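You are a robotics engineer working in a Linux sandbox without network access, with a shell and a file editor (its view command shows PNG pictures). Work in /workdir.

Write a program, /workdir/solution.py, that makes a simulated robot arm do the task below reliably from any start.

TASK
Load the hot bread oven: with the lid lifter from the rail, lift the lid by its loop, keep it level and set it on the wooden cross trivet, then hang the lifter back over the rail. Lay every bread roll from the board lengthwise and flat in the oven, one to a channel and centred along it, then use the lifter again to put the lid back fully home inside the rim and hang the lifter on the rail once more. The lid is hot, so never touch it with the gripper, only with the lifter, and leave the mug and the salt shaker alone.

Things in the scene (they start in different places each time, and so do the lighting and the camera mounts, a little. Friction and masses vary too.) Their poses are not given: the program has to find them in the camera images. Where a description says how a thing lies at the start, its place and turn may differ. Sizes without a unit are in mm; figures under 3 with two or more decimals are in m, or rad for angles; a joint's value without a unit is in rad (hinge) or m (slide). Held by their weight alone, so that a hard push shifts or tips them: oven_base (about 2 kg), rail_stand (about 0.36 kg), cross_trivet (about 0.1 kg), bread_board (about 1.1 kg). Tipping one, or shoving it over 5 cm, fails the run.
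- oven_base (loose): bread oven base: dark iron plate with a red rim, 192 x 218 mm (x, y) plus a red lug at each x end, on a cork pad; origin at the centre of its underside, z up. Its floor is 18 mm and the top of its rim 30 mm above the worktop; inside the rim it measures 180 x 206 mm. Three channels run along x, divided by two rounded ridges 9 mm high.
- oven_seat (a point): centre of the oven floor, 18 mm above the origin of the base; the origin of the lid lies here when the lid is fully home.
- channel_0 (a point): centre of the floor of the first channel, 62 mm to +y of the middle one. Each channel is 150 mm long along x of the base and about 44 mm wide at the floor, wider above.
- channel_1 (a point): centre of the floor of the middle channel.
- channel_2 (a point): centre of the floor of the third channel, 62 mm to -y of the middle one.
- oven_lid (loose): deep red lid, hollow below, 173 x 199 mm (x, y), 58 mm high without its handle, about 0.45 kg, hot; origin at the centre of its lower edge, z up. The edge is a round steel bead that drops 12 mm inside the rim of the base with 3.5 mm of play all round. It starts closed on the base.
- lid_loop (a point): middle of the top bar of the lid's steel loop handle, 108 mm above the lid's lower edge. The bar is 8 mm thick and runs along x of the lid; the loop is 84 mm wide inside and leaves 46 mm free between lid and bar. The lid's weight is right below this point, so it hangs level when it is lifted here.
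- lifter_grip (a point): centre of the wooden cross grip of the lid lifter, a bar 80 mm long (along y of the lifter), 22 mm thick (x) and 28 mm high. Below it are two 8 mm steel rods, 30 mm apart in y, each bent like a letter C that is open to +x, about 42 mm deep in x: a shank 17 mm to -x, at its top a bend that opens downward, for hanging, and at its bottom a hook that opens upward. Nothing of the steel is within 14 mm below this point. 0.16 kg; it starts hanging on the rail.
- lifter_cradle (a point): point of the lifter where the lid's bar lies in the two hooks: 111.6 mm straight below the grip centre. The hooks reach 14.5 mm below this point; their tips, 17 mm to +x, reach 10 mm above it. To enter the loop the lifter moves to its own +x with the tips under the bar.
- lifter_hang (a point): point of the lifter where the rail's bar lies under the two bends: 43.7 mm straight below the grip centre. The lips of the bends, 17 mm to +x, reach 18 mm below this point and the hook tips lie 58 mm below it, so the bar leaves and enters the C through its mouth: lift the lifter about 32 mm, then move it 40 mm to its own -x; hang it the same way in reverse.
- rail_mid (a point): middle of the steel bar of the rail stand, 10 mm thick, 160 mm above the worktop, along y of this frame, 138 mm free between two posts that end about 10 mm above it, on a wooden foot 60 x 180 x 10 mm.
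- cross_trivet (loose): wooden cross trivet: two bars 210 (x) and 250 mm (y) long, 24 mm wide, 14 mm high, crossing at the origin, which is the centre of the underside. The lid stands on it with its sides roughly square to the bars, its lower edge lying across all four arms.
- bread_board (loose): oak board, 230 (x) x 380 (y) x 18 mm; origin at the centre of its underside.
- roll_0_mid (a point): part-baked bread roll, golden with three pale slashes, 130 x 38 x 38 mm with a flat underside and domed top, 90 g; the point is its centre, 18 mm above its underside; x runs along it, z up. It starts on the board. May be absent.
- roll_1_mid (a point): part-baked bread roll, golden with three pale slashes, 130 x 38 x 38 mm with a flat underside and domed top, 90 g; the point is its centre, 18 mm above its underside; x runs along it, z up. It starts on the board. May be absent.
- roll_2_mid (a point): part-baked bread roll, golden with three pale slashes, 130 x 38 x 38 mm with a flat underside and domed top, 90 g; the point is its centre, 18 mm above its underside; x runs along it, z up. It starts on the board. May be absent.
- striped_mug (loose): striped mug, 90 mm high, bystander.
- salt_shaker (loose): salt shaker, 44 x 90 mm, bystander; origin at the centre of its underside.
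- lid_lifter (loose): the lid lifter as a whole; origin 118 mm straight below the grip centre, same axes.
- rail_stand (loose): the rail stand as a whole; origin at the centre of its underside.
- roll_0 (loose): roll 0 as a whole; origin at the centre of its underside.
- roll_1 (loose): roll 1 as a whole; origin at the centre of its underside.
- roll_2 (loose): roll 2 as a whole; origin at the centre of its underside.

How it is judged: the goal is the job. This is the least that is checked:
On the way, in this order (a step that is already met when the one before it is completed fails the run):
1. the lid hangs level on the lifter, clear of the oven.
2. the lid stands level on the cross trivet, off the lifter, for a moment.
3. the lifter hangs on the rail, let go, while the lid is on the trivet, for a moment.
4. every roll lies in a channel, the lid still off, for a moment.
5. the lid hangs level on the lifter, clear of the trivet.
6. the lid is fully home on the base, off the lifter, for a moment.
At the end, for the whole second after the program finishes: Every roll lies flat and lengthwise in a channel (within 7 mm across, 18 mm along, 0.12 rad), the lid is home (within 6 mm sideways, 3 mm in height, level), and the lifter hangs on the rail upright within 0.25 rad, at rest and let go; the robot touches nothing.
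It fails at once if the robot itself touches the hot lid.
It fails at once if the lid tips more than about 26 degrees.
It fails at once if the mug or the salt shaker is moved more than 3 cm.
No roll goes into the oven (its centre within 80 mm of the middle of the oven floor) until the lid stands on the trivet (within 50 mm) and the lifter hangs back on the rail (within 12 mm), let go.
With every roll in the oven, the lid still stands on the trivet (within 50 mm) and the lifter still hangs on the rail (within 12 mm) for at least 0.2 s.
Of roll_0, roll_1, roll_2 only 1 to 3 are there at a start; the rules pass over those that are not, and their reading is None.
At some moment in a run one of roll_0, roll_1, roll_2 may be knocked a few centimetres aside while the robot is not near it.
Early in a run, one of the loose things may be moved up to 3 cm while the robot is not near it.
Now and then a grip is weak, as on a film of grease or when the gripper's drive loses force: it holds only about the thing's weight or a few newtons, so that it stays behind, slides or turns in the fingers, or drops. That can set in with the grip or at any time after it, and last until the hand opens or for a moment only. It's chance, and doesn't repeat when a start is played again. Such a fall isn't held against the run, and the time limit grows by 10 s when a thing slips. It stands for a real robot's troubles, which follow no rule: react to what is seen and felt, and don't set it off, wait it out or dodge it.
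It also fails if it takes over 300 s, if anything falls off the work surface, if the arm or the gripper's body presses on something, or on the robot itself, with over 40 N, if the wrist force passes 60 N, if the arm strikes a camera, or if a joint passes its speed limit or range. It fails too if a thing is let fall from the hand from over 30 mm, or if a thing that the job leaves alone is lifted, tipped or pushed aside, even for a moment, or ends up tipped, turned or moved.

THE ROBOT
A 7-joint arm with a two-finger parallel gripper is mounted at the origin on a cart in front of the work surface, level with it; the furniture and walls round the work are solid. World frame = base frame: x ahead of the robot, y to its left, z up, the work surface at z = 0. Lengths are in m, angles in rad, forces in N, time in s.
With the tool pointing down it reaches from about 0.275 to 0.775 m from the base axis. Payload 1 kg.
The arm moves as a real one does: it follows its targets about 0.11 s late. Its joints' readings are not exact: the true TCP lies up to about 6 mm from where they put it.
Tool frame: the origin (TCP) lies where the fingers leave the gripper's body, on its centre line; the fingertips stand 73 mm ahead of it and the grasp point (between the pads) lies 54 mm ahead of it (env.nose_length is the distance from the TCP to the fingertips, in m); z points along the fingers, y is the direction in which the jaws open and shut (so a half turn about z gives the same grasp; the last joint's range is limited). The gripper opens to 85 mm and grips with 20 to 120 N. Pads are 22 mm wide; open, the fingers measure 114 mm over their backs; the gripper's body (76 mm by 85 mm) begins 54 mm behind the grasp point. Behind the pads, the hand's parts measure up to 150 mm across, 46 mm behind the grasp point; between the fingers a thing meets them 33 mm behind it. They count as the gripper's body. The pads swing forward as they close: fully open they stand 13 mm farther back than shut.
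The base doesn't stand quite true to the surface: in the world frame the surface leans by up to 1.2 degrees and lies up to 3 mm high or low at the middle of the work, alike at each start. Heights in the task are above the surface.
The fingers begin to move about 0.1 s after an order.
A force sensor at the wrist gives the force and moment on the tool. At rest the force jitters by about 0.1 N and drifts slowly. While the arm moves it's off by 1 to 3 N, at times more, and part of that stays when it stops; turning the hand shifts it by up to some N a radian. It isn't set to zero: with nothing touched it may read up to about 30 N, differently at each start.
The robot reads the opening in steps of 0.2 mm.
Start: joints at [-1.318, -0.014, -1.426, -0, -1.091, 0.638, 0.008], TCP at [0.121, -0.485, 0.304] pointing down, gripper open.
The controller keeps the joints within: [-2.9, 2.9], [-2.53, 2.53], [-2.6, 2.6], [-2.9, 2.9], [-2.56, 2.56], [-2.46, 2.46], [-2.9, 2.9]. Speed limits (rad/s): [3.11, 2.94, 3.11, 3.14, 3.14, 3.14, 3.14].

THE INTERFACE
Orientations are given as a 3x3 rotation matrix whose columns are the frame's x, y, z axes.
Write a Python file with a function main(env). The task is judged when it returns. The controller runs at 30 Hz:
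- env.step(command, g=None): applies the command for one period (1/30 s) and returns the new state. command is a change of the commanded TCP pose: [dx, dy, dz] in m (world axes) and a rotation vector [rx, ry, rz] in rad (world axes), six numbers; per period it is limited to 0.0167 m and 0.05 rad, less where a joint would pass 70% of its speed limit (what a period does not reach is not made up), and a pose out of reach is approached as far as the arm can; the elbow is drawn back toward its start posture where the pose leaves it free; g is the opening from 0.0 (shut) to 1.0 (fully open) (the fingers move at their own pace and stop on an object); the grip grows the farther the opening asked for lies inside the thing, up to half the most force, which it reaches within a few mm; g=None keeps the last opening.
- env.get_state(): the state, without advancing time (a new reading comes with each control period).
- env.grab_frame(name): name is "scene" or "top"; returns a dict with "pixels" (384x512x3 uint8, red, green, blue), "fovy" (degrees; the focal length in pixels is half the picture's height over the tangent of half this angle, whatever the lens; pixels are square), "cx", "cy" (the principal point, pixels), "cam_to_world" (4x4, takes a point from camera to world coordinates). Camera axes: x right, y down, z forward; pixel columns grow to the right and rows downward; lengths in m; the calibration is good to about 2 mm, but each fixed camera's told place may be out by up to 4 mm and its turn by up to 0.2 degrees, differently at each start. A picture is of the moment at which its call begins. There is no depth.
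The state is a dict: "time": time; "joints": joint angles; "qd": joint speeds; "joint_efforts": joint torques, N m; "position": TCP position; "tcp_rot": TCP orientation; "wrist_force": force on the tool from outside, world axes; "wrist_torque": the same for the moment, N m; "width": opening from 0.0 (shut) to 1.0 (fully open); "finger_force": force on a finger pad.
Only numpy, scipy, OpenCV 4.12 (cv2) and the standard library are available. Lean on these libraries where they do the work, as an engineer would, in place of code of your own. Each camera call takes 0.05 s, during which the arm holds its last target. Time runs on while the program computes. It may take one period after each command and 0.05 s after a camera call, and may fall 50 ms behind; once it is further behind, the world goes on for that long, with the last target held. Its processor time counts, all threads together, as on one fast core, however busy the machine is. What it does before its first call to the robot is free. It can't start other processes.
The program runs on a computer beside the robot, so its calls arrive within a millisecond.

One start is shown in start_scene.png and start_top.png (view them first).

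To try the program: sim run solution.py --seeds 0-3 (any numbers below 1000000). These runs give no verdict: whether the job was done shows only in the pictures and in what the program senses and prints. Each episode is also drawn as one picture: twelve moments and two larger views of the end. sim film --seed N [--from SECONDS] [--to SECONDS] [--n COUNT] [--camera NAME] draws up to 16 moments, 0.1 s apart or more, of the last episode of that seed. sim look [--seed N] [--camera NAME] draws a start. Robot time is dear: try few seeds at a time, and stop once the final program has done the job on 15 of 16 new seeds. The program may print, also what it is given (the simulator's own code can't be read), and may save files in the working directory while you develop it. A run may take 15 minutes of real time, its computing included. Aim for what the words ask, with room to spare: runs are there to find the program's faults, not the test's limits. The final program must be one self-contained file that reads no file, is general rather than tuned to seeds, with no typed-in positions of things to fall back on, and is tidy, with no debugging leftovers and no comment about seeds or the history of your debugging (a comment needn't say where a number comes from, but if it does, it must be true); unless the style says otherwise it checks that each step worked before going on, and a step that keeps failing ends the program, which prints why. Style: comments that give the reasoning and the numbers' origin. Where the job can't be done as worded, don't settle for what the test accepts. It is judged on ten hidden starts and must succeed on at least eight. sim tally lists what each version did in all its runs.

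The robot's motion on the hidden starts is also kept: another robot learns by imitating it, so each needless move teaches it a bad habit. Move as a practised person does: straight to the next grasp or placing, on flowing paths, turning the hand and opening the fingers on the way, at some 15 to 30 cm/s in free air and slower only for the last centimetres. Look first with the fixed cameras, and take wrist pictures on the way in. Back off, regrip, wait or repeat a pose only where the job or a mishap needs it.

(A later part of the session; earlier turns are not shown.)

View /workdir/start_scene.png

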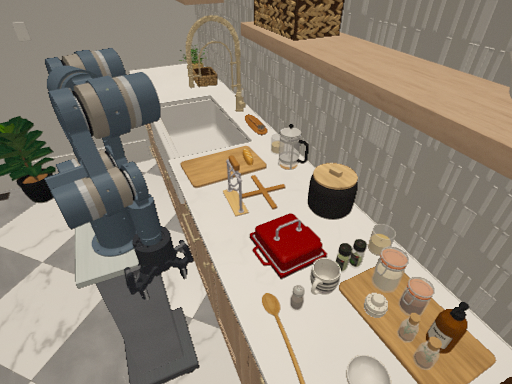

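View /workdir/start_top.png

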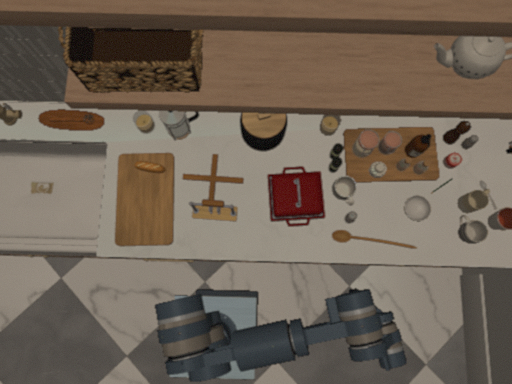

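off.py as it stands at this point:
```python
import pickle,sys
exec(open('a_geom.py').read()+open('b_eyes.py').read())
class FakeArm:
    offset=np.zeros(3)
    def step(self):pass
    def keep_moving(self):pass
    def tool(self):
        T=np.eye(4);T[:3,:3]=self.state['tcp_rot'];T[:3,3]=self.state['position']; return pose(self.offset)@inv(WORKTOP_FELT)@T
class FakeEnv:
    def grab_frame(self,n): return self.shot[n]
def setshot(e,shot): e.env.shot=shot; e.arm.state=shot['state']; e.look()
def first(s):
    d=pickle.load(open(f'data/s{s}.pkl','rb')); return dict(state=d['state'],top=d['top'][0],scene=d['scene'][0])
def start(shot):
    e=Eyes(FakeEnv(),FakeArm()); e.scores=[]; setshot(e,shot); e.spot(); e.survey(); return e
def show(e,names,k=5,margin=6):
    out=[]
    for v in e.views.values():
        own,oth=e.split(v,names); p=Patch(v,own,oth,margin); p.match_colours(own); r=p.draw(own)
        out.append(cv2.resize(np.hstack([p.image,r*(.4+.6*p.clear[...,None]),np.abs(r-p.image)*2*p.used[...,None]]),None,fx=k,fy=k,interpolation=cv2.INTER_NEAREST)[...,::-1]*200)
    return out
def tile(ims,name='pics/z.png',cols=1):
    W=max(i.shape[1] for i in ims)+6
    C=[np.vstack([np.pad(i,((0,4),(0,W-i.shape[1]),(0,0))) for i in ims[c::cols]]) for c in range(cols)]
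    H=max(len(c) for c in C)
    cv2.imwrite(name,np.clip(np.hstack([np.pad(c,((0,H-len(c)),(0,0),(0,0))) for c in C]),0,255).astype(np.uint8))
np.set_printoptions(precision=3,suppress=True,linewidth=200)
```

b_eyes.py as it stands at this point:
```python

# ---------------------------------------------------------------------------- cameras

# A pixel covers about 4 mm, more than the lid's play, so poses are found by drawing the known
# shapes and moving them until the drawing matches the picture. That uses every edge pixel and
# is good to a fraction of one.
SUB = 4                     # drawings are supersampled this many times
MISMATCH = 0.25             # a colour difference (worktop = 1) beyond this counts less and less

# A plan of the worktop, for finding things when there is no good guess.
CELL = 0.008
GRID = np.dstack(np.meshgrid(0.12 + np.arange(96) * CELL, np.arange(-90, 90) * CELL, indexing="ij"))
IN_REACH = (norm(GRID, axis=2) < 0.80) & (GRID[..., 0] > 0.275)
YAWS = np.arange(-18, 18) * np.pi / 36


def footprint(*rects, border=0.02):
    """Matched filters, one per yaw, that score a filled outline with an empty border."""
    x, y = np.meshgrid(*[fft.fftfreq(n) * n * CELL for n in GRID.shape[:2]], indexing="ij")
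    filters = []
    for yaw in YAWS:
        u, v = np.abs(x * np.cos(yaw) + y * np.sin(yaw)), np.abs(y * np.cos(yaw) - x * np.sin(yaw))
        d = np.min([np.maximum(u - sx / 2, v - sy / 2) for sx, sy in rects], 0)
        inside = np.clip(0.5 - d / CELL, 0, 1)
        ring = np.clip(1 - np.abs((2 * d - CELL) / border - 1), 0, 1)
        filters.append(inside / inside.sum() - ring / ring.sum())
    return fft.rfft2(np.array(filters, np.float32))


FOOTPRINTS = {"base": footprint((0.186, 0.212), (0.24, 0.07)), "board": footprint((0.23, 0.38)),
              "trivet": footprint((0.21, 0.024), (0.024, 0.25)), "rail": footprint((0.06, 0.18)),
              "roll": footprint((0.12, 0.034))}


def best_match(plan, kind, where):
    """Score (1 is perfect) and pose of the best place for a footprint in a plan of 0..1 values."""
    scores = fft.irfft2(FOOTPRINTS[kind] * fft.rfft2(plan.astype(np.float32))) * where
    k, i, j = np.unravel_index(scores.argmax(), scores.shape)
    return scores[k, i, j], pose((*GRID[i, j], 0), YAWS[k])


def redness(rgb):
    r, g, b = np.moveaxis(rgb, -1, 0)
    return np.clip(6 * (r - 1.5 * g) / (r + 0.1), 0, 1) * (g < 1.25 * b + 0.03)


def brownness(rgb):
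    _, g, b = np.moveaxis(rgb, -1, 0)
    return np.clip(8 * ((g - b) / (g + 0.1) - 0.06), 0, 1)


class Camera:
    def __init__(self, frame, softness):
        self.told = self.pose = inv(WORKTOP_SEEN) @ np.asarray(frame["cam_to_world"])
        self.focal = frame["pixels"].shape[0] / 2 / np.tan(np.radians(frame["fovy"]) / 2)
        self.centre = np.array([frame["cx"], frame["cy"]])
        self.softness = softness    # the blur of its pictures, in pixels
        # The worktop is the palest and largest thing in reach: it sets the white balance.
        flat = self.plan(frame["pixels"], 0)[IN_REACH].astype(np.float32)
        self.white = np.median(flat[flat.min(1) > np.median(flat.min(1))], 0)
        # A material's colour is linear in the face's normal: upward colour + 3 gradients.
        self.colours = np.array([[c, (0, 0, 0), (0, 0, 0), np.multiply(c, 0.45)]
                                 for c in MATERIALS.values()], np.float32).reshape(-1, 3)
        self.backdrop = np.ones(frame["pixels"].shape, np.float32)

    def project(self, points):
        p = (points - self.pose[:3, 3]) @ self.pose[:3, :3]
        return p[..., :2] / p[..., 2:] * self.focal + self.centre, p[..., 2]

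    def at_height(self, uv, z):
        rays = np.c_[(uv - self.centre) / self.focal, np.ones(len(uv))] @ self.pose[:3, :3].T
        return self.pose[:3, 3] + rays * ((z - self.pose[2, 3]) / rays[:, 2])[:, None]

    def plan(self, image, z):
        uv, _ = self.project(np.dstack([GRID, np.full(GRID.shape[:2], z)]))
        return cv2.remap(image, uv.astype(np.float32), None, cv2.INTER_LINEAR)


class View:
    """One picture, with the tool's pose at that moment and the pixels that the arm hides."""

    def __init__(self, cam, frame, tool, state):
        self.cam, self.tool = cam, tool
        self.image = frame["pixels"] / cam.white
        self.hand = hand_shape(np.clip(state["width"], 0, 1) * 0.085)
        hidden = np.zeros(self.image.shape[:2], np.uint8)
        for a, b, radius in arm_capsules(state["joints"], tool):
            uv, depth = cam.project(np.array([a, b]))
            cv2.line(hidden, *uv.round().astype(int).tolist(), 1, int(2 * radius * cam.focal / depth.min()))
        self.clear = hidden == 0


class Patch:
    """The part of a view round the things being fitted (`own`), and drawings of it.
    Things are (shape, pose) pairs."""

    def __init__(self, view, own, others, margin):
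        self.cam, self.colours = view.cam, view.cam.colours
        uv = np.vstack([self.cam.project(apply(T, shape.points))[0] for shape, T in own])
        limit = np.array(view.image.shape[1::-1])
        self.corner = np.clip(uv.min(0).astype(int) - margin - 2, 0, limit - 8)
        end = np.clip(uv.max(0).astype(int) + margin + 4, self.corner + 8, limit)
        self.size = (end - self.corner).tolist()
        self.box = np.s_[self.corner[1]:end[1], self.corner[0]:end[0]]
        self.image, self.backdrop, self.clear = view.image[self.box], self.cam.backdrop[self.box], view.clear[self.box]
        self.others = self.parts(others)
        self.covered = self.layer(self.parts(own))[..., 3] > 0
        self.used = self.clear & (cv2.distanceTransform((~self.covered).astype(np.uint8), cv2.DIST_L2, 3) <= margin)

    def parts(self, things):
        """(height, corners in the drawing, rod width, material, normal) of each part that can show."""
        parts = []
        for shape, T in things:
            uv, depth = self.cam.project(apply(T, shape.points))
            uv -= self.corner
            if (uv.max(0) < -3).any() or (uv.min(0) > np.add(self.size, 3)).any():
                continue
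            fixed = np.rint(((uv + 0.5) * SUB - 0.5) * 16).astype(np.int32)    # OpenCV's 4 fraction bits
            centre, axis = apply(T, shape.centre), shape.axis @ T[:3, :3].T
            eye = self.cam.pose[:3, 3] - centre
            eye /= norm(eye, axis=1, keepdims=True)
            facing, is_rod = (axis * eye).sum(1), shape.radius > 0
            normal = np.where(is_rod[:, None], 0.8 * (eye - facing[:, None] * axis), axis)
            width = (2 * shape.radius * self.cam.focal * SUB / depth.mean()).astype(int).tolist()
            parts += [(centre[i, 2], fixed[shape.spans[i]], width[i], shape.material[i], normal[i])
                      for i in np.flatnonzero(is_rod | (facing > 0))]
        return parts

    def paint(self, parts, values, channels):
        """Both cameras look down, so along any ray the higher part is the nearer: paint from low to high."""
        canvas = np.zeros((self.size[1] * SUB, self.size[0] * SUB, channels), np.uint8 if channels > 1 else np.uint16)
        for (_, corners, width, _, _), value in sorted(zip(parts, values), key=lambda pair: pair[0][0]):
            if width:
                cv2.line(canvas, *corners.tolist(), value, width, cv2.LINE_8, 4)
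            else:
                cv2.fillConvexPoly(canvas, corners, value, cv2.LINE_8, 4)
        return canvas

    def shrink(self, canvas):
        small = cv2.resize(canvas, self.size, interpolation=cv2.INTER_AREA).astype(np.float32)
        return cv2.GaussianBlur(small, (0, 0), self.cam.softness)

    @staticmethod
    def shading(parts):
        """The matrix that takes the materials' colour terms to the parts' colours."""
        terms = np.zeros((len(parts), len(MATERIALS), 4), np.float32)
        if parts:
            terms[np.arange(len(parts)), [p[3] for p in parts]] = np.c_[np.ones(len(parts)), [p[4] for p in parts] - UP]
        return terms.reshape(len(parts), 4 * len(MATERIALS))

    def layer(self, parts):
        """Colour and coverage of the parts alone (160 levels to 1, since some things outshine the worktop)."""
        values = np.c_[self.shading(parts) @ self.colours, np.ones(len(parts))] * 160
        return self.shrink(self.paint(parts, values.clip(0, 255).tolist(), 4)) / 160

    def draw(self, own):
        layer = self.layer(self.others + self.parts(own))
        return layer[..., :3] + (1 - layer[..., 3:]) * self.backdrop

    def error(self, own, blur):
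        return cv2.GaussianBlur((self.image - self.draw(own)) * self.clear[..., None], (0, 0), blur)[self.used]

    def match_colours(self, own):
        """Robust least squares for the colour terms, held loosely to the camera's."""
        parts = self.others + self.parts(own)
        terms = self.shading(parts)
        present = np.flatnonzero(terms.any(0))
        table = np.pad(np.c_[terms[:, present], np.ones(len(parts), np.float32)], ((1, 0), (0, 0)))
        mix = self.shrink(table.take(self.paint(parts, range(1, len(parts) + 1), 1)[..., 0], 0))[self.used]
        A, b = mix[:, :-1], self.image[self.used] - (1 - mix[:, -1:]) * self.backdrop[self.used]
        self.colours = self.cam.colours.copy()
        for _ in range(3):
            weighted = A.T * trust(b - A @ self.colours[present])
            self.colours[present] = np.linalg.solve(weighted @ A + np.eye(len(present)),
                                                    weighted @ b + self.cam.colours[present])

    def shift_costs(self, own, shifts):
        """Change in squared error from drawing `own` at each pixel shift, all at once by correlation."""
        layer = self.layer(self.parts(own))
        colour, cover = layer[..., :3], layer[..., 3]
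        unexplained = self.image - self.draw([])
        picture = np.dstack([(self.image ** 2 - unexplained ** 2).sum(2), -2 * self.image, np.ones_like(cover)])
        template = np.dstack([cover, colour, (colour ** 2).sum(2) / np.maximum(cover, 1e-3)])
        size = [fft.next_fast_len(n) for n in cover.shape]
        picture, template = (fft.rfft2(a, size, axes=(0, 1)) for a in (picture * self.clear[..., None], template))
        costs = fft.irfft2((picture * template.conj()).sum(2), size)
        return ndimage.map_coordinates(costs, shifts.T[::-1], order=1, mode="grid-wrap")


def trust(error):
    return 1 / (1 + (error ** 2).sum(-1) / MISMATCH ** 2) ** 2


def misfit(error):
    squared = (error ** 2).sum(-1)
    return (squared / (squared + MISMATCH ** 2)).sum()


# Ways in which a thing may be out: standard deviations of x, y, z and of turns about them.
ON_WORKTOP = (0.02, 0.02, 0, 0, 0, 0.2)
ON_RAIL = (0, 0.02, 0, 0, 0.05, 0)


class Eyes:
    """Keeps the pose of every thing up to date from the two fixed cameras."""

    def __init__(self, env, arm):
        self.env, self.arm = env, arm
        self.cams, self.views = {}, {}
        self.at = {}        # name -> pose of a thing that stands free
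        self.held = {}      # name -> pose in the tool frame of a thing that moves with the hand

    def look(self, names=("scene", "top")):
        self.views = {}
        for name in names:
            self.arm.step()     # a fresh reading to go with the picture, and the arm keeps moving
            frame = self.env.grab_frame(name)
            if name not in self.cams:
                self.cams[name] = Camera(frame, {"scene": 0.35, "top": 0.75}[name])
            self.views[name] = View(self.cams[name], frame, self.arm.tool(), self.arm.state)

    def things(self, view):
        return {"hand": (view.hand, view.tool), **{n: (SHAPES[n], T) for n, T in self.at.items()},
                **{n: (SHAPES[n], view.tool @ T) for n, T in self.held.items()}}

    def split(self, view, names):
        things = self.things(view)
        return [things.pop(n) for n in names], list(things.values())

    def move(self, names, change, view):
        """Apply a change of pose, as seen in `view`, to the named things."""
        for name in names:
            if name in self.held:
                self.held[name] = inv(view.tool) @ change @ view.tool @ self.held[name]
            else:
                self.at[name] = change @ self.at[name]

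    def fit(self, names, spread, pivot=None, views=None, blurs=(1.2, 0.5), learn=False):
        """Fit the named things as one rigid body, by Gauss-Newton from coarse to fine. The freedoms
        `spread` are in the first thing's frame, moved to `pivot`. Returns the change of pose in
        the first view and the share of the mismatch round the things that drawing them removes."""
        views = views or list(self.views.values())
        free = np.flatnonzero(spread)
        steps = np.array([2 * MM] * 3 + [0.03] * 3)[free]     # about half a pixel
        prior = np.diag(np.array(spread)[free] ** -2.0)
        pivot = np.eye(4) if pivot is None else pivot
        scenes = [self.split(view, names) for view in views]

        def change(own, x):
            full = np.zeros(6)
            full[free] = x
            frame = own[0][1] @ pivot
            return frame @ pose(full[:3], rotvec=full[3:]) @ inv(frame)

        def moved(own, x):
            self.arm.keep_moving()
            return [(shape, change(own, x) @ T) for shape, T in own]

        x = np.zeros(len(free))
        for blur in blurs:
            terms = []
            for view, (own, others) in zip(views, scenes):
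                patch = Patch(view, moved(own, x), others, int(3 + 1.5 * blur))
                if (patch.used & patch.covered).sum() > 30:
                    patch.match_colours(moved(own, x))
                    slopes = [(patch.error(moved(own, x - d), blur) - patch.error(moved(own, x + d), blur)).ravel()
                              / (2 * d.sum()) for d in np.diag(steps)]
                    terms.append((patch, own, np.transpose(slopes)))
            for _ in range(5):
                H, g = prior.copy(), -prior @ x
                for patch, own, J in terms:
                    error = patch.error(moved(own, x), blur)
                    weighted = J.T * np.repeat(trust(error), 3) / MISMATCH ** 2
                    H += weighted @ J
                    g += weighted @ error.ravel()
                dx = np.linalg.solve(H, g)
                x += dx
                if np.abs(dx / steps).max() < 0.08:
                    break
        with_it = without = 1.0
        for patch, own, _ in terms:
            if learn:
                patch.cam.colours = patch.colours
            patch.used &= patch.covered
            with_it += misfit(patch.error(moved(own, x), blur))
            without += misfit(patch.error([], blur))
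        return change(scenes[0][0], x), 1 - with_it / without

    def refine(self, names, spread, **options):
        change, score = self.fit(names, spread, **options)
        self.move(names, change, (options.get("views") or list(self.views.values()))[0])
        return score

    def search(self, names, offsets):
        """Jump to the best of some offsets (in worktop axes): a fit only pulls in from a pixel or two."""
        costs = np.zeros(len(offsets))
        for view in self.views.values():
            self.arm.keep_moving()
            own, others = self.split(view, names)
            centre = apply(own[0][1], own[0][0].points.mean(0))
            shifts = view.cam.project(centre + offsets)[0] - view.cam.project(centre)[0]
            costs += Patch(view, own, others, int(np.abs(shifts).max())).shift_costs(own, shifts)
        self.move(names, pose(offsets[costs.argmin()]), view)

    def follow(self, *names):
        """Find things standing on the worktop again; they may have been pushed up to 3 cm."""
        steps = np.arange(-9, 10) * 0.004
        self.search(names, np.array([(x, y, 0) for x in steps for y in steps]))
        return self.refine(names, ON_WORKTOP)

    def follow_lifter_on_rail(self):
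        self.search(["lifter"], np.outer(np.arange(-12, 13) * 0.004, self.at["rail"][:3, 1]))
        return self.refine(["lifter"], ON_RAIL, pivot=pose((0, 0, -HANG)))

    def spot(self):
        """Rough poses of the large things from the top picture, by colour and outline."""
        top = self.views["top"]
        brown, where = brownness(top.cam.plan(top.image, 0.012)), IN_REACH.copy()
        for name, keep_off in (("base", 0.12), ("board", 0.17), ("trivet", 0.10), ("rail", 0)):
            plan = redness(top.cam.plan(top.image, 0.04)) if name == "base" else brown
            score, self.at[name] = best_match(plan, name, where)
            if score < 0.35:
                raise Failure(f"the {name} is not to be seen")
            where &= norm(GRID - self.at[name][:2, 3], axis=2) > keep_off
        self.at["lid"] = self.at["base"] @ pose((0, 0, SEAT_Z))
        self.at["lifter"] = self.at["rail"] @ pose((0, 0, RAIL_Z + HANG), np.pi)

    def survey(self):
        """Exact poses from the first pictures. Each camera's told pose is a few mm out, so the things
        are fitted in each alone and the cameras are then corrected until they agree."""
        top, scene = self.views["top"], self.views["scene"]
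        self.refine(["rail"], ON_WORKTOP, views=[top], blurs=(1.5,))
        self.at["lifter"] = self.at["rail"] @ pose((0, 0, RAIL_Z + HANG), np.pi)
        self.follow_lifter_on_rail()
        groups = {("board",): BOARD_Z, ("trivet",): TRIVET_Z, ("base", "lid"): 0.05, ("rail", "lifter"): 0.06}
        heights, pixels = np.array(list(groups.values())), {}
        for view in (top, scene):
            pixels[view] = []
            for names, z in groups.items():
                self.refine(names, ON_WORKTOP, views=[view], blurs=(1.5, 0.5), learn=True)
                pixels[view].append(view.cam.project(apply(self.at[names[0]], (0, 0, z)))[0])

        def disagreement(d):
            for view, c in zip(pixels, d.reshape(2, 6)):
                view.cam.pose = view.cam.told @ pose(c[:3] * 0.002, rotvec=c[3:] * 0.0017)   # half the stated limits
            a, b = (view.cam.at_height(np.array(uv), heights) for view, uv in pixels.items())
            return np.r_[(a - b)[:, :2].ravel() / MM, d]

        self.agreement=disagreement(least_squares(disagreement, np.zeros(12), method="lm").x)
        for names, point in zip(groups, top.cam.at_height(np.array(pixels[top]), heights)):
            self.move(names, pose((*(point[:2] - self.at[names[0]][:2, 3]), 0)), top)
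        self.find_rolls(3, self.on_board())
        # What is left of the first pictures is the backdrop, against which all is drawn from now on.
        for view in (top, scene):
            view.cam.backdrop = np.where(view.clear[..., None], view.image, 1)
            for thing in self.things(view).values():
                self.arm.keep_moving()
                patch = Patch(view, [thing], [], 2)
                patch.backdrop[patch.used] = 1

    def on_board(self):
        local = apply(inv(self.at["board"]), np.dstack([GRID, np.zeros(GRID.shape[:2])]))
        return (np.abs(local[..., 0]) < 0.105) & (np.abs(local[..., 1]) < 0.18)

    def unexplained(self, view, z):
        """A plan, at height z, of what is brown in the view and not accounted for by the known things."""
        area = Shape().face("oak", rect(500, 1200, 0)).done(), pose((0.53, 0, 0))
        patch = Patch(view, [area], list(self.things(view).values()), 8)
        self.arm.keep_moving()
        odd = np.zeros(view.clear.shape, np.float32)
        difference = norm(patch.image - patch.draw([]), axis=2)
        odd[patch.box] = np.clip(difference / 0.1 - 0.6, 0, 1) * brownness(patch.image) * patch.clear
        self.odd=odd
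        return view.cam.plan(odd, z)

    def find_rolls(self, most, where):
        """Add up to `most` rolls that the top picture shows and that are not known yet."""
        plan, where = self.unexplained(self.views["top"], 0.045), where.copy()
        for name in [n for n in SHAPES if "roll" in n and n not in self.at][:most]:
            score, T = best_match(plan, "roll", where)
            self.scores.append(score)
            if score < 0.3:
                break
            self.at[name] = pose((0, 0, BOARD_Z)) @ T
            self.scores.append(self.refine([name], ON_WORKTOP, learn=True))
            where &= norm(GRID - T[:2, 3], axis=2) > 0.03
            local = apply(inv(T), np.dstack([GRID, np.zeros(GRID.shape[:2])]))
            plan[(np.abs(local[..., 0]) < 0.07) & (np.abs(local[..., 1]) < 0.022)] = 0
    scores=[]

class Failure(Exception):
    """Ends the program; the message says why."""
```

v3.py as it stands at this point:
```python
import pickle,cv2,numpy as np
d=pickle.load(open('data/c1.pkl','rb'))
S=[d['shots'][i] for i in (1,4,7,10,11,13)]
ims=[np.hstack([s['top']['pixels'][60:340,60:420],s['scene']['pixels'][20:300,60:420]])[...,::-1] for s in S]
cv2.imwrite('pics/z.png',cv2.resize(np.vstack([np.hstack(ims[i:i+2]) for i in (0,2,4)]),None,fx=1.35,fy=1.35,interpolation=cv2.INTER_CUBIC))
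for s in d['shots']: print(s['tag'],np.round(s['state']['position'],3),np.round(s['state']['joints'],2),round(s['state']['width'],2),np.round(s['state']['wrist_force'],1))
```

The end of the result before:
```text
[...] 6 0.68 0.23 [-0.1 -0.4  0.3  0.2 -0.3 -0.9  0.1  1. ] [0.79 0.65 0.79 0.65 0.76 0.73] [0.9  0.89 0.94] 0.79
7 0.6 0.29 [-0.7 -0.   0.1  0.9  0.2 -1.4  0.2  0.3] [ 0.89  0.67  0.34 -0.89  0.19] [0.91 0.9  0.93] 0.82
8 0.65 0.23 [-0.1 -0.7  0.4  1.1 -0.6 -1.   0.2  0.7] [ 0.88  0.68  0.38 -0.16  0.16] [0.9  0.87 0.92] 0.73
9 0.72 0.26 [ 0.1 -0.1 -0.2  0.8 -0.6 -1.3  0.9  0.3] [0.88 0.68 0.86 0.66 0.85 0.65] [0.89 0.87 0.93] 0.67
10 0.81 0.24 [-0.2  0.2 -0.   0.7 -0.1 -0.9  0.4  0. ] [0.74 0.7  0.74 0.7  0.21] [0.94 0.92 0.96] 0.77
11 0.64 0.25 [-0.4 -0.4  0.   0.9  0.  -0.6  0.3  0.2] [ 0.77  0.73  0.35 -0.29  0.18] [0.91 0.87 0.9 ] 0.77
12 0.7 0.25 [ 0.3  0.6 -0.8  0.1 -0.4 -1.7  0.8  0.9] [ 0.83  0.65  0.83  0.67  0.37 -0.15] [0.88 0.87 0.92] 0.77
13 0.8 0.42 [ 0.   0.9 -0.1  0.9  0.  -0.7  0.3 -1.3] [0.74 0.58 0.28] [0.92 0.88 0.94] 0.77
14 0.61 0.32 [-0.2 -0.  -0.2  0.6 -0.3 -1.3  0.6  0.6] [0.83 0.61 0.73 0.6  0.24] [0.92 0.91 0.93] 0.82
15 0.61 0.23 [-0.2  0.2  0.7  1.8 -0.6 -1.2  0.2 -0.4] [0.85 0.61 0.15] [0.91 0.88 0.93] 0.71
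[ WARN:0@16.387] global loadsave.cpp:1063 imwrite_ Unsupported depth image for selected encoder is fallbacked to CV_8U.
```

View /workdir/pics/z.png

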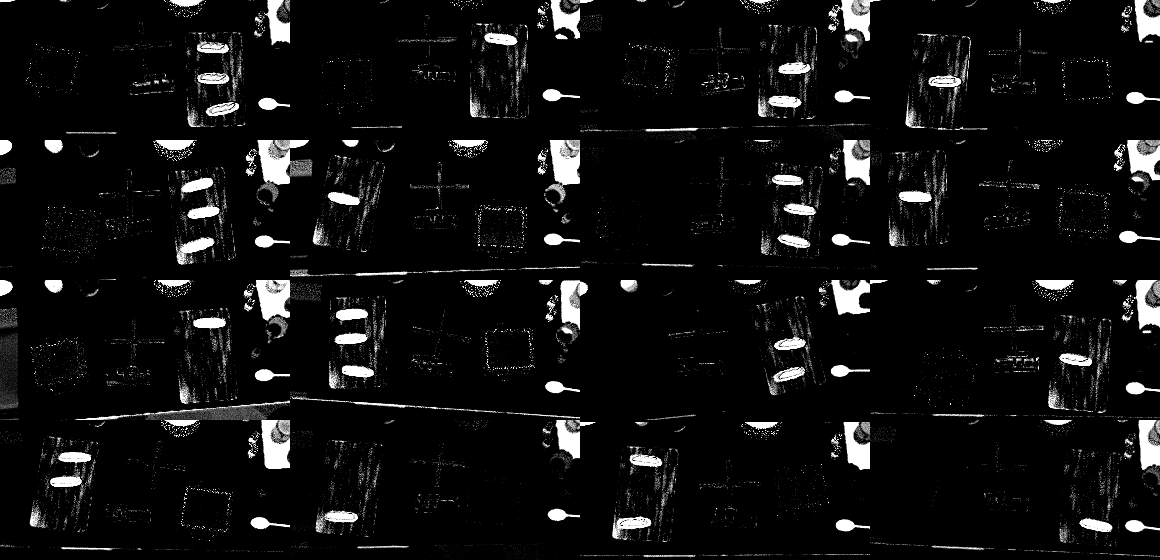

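```bash
cd /workdir; export OMP_NUM_THREADS=1; python3 - <<'E'
s=open('b_eyes.py').read()
s=s.replace("""            self.scores.append(self.refine([name], ON_WORKTOP, learn=True))
""","""            if self.refine([name], ON_WORKTOP) < 0.3:      # only the board's grain
                del self.at[name]
                break
            self.refine([name], ON_WORKTOP, blurs=(0.5,), learn=True)
""").replace("difference / 0.1 - 0.6","difference / 0.1 - 0.8")
open('b_eyes.py','w').write(s)
E
cat > tune2.py <<'E'
from off import *
import off,inspect,copy
from multiprocessing import Pool
def defaults(f): return {k:v.default for k,v in inspect.signature(f).parameters.items() if v.default is not inspect._empty}
def descend(par,cost,step,fixed=()):
    best=cost(par)
    for p in par:
        for k in p:
            if k in fixed: continue
            st=step*(.1 if k=='e' else 1)
            for sg in (1,-1):
                moved=False
                while True:
                    p[k]+=sg*st
                    try: c=cost(par)
                    except Exception: c=1e9
                    if c<best-1e-2: best=c; moved=True
                    else: p[k]-=sg*st; break
                if moved: break
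    return best
def job(n):
    if n=='hand':
        d=pickle.load(open('data/c1.pkl','rb')); e=start(d['shots'][0]); par=[defaults(hand_shape)]
        for step in (2,2,1,1):
            PP=[];offs=[]
            for sh in d['shots'][1:]:
                setshot(e,sh); v=e.views['scene']; w=np.clip(sh['state']['width'],0,1)*.085; v.hand=hand_shape(w,**par[0])
                piv=pose(rotvec=cv2.Rodrigues(v.tool[:3,:3].T)[0].ravel())
                ch,sc=e.fit(['hand'],(.01,.01,0,0,0,0),pivot=piv,views=[v],blurs=(1.5,.5),learn=True); v.tool=ch@v.tool
                own,oth=e.split(v,['hand']); p=Patch(v,own,oth,4); p.match_colours(own); PP.append((p,w,v.tool)); offs.append(np.r_[v.tool[:3,3],ch[:2,3]*1000,sc,w])
            b=descend(par,lambda par:sum(misfit(p.error([(hand_shape(w,**par[0]),T)],.5)) for p,w,T in PP),step,('tip',))
        tile([cv2.resize(np.hstack([p.image,p.draw([(hand_shape(w,**par[0]),T)])*(.4+.6*p.clear[...,None])]),None,fx=4,fy=4)[...,::-1]*220 for p,w,T in PP],cols=3)
        return n,b,par,np.array(offs)
    E=[start(first(s)) for s in (0,3,5,7,11,12,9,2)]
    F={'oven':(base_shape,lid_shape),'ovenfree':(base_shape,lid_shape),'roll':(roll_shape,)}[n]; names=['roll0'] if n=='roll' else ['base','lid']
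    par=[defaults(f) for f in F]
    for step in (2,1,1,.5):
        for k,f,p in zip(names,F,par): SHAPES[k]=f(**p)
        PP=[];dis=[]
        for e in E:
            e.refine(names,ON_WORKTOP,blurs=(.5,))
            r=[]
            for v in e.views.values():
                own,oth=e.split(v,names); p=Patch(v,own,oth,4); p.match_colours(own); PP.append((p,[T for _,T in own]))
                r.append((e.fit(names,ON_WORKTOP,views=[v],blurs=(.5,))[0]@e.at[names[0]])[:2,3])
            dis.append((r[0]-r[1])*1000)
        def cost(par):
            sh=[f(**p) for f,p in zip(F,par)]
            return sum(misfit(p.error(list(zip(sh,Ts)),.5)) for p,Ts in PP)
        b=descend(par,cost,step,('top','bar') if n=='oven' else ())
    return n,b,par,np.array(dis).T
with Pool(4) as P:
    for r in P.map(job,['hand','oven','ovenfree','roll']): print(*r,sep='\n')
E
time python3 tune2.py
```

View /workdir/pics/z.png

```text
hand
1883.9802
[{'r': 37, 'z0': -98, 'z1': -57, 'z2': -50, 'bx': 22, 'by': 69, 'z3': -9, 'tube': 27, 'lw': 22, 'lt': 19, 'cr': 8, 'cx': 4, 'tip': 44, 'tt': 6, 'pw': 16, 'oy': 18, 'dl': 33}]
[[ 0.371 -0.325  0.299 -2.254  3.381  0.823  0.085]
 [ 0.37  -0.325  0.158 -1.653  3.64   0.831  0.051]
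 [ 0.37  -0.325  0.091 -1.321  4.748  0.809  0.   ]
 [ 0.552 -0.323  0.297 -1.834  4.962  0.806  0.085]
 [ 0.55  -0.324  0.155 -1.245  4.714  0.82   0.051]
 [ 0.551 -0.324  0.091 -0.288  5.529  0.834  0.   ]
 [ 0.626  0.008  0.293 -1.334  6.217  0.824  0.085]
 [ 0.625  0.008  0.152 -0.746  7.163  0.837  0.051]
 [ 0.624  0.008  0.087 -1.025  7.14   0.826  0.   ]
 [ 0.351  0.006  0.298 -3.194  3.413  0.826  0.085]
 [ 0.349  0.003  0.156 -2.412  2.304  0.85   0.051]
 [ 0.349  0.003  0.072 -2.448  2.675  0.807  0.   ]
 [ 0.64   0.279  0.287 -2.543  5.865  0.833  0.085]
 [ 0.64   0.277  0.152 -2.727  5.655  0.854  0.051]
 [ 0.64   0.278  0.073 -1.806  6.844  0.821  0.   ]]
oven
4436.7705
[{'lugx': 116.0, 'lugy0': 43.0, 'lugy1': 36.0, 'lugz': 22.0, 'lugr': 5.0, 'z0': 15.0, 'sx': 189.0, 'sy': 215.5, 'sunk': 9.5, 'top': 30}, {'wx': 164.0, 'wy': 189.5, 'c': 8.0, 'zs': 44.0, 'inset': 23.0, 'bead': 7.0, 'hx': 46.0, 'hx2': 39.5, 'hz': 102.5, 'fl': 10.0, 'top': 58, 'bar': 108, 'flz': 60.5}]
[[ 0.182 -0.011  0.166 -0.489 -0.096 -0.085  0.055  0.138]
 [ 0.166  0.973  0.04   0.61  -0.371  0.09   0.223  0.037]]
ovenfree
4070.9001
[{'lugx': 116.0, 'lugy0': 43.0, 'lugy1': 36.0, 'lugz': 22.0, 'lugr': 5.0, 'z0': 15.0, 'sx': 189.5, 'sy': 216.0, 'sunk': 10.0, 'top': 28.0}, {'wx': 164.0, 'wy': 189.0, 'c': 8.0, 'zs': 42.0, 'inset': 23.5, 'bead': 6.0, 'hx': 46.0, 'hx2': 36.0, 'hz': 102.0, 'fl': 10.0, 'top': 60.0, 'bar': 110.5, 'flz': 60.5}]
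[[ 0.116  0.011  0.253 -0.419 -0.108 -0.092  0.052  0.085]
 [-0.096  1.11  -0.015  0.573 -0.572 -0.108  0.172 -0.184]]
roll
802.7623
[{'e': 2.85, 'a0': 55.0, 'b0': 13.5, 'a1': 64.5, 'b1': 19.5, 'z1': 15.0, 'a2': 54.5, 'b2': 15.0, 'z2': 31.5, 'a3': 41.0, 'b3': 9.0}]
[[ 0.288  0.565 -0.142  1.061  0.061  0.229  1.047  0.237]
 [-0.718 -0.982  0.538  2.028 -0.613  4.639  2.98  -2.59 ]]

real	0m18.142s
user	0m50.080s
sys	0m9.715s
```

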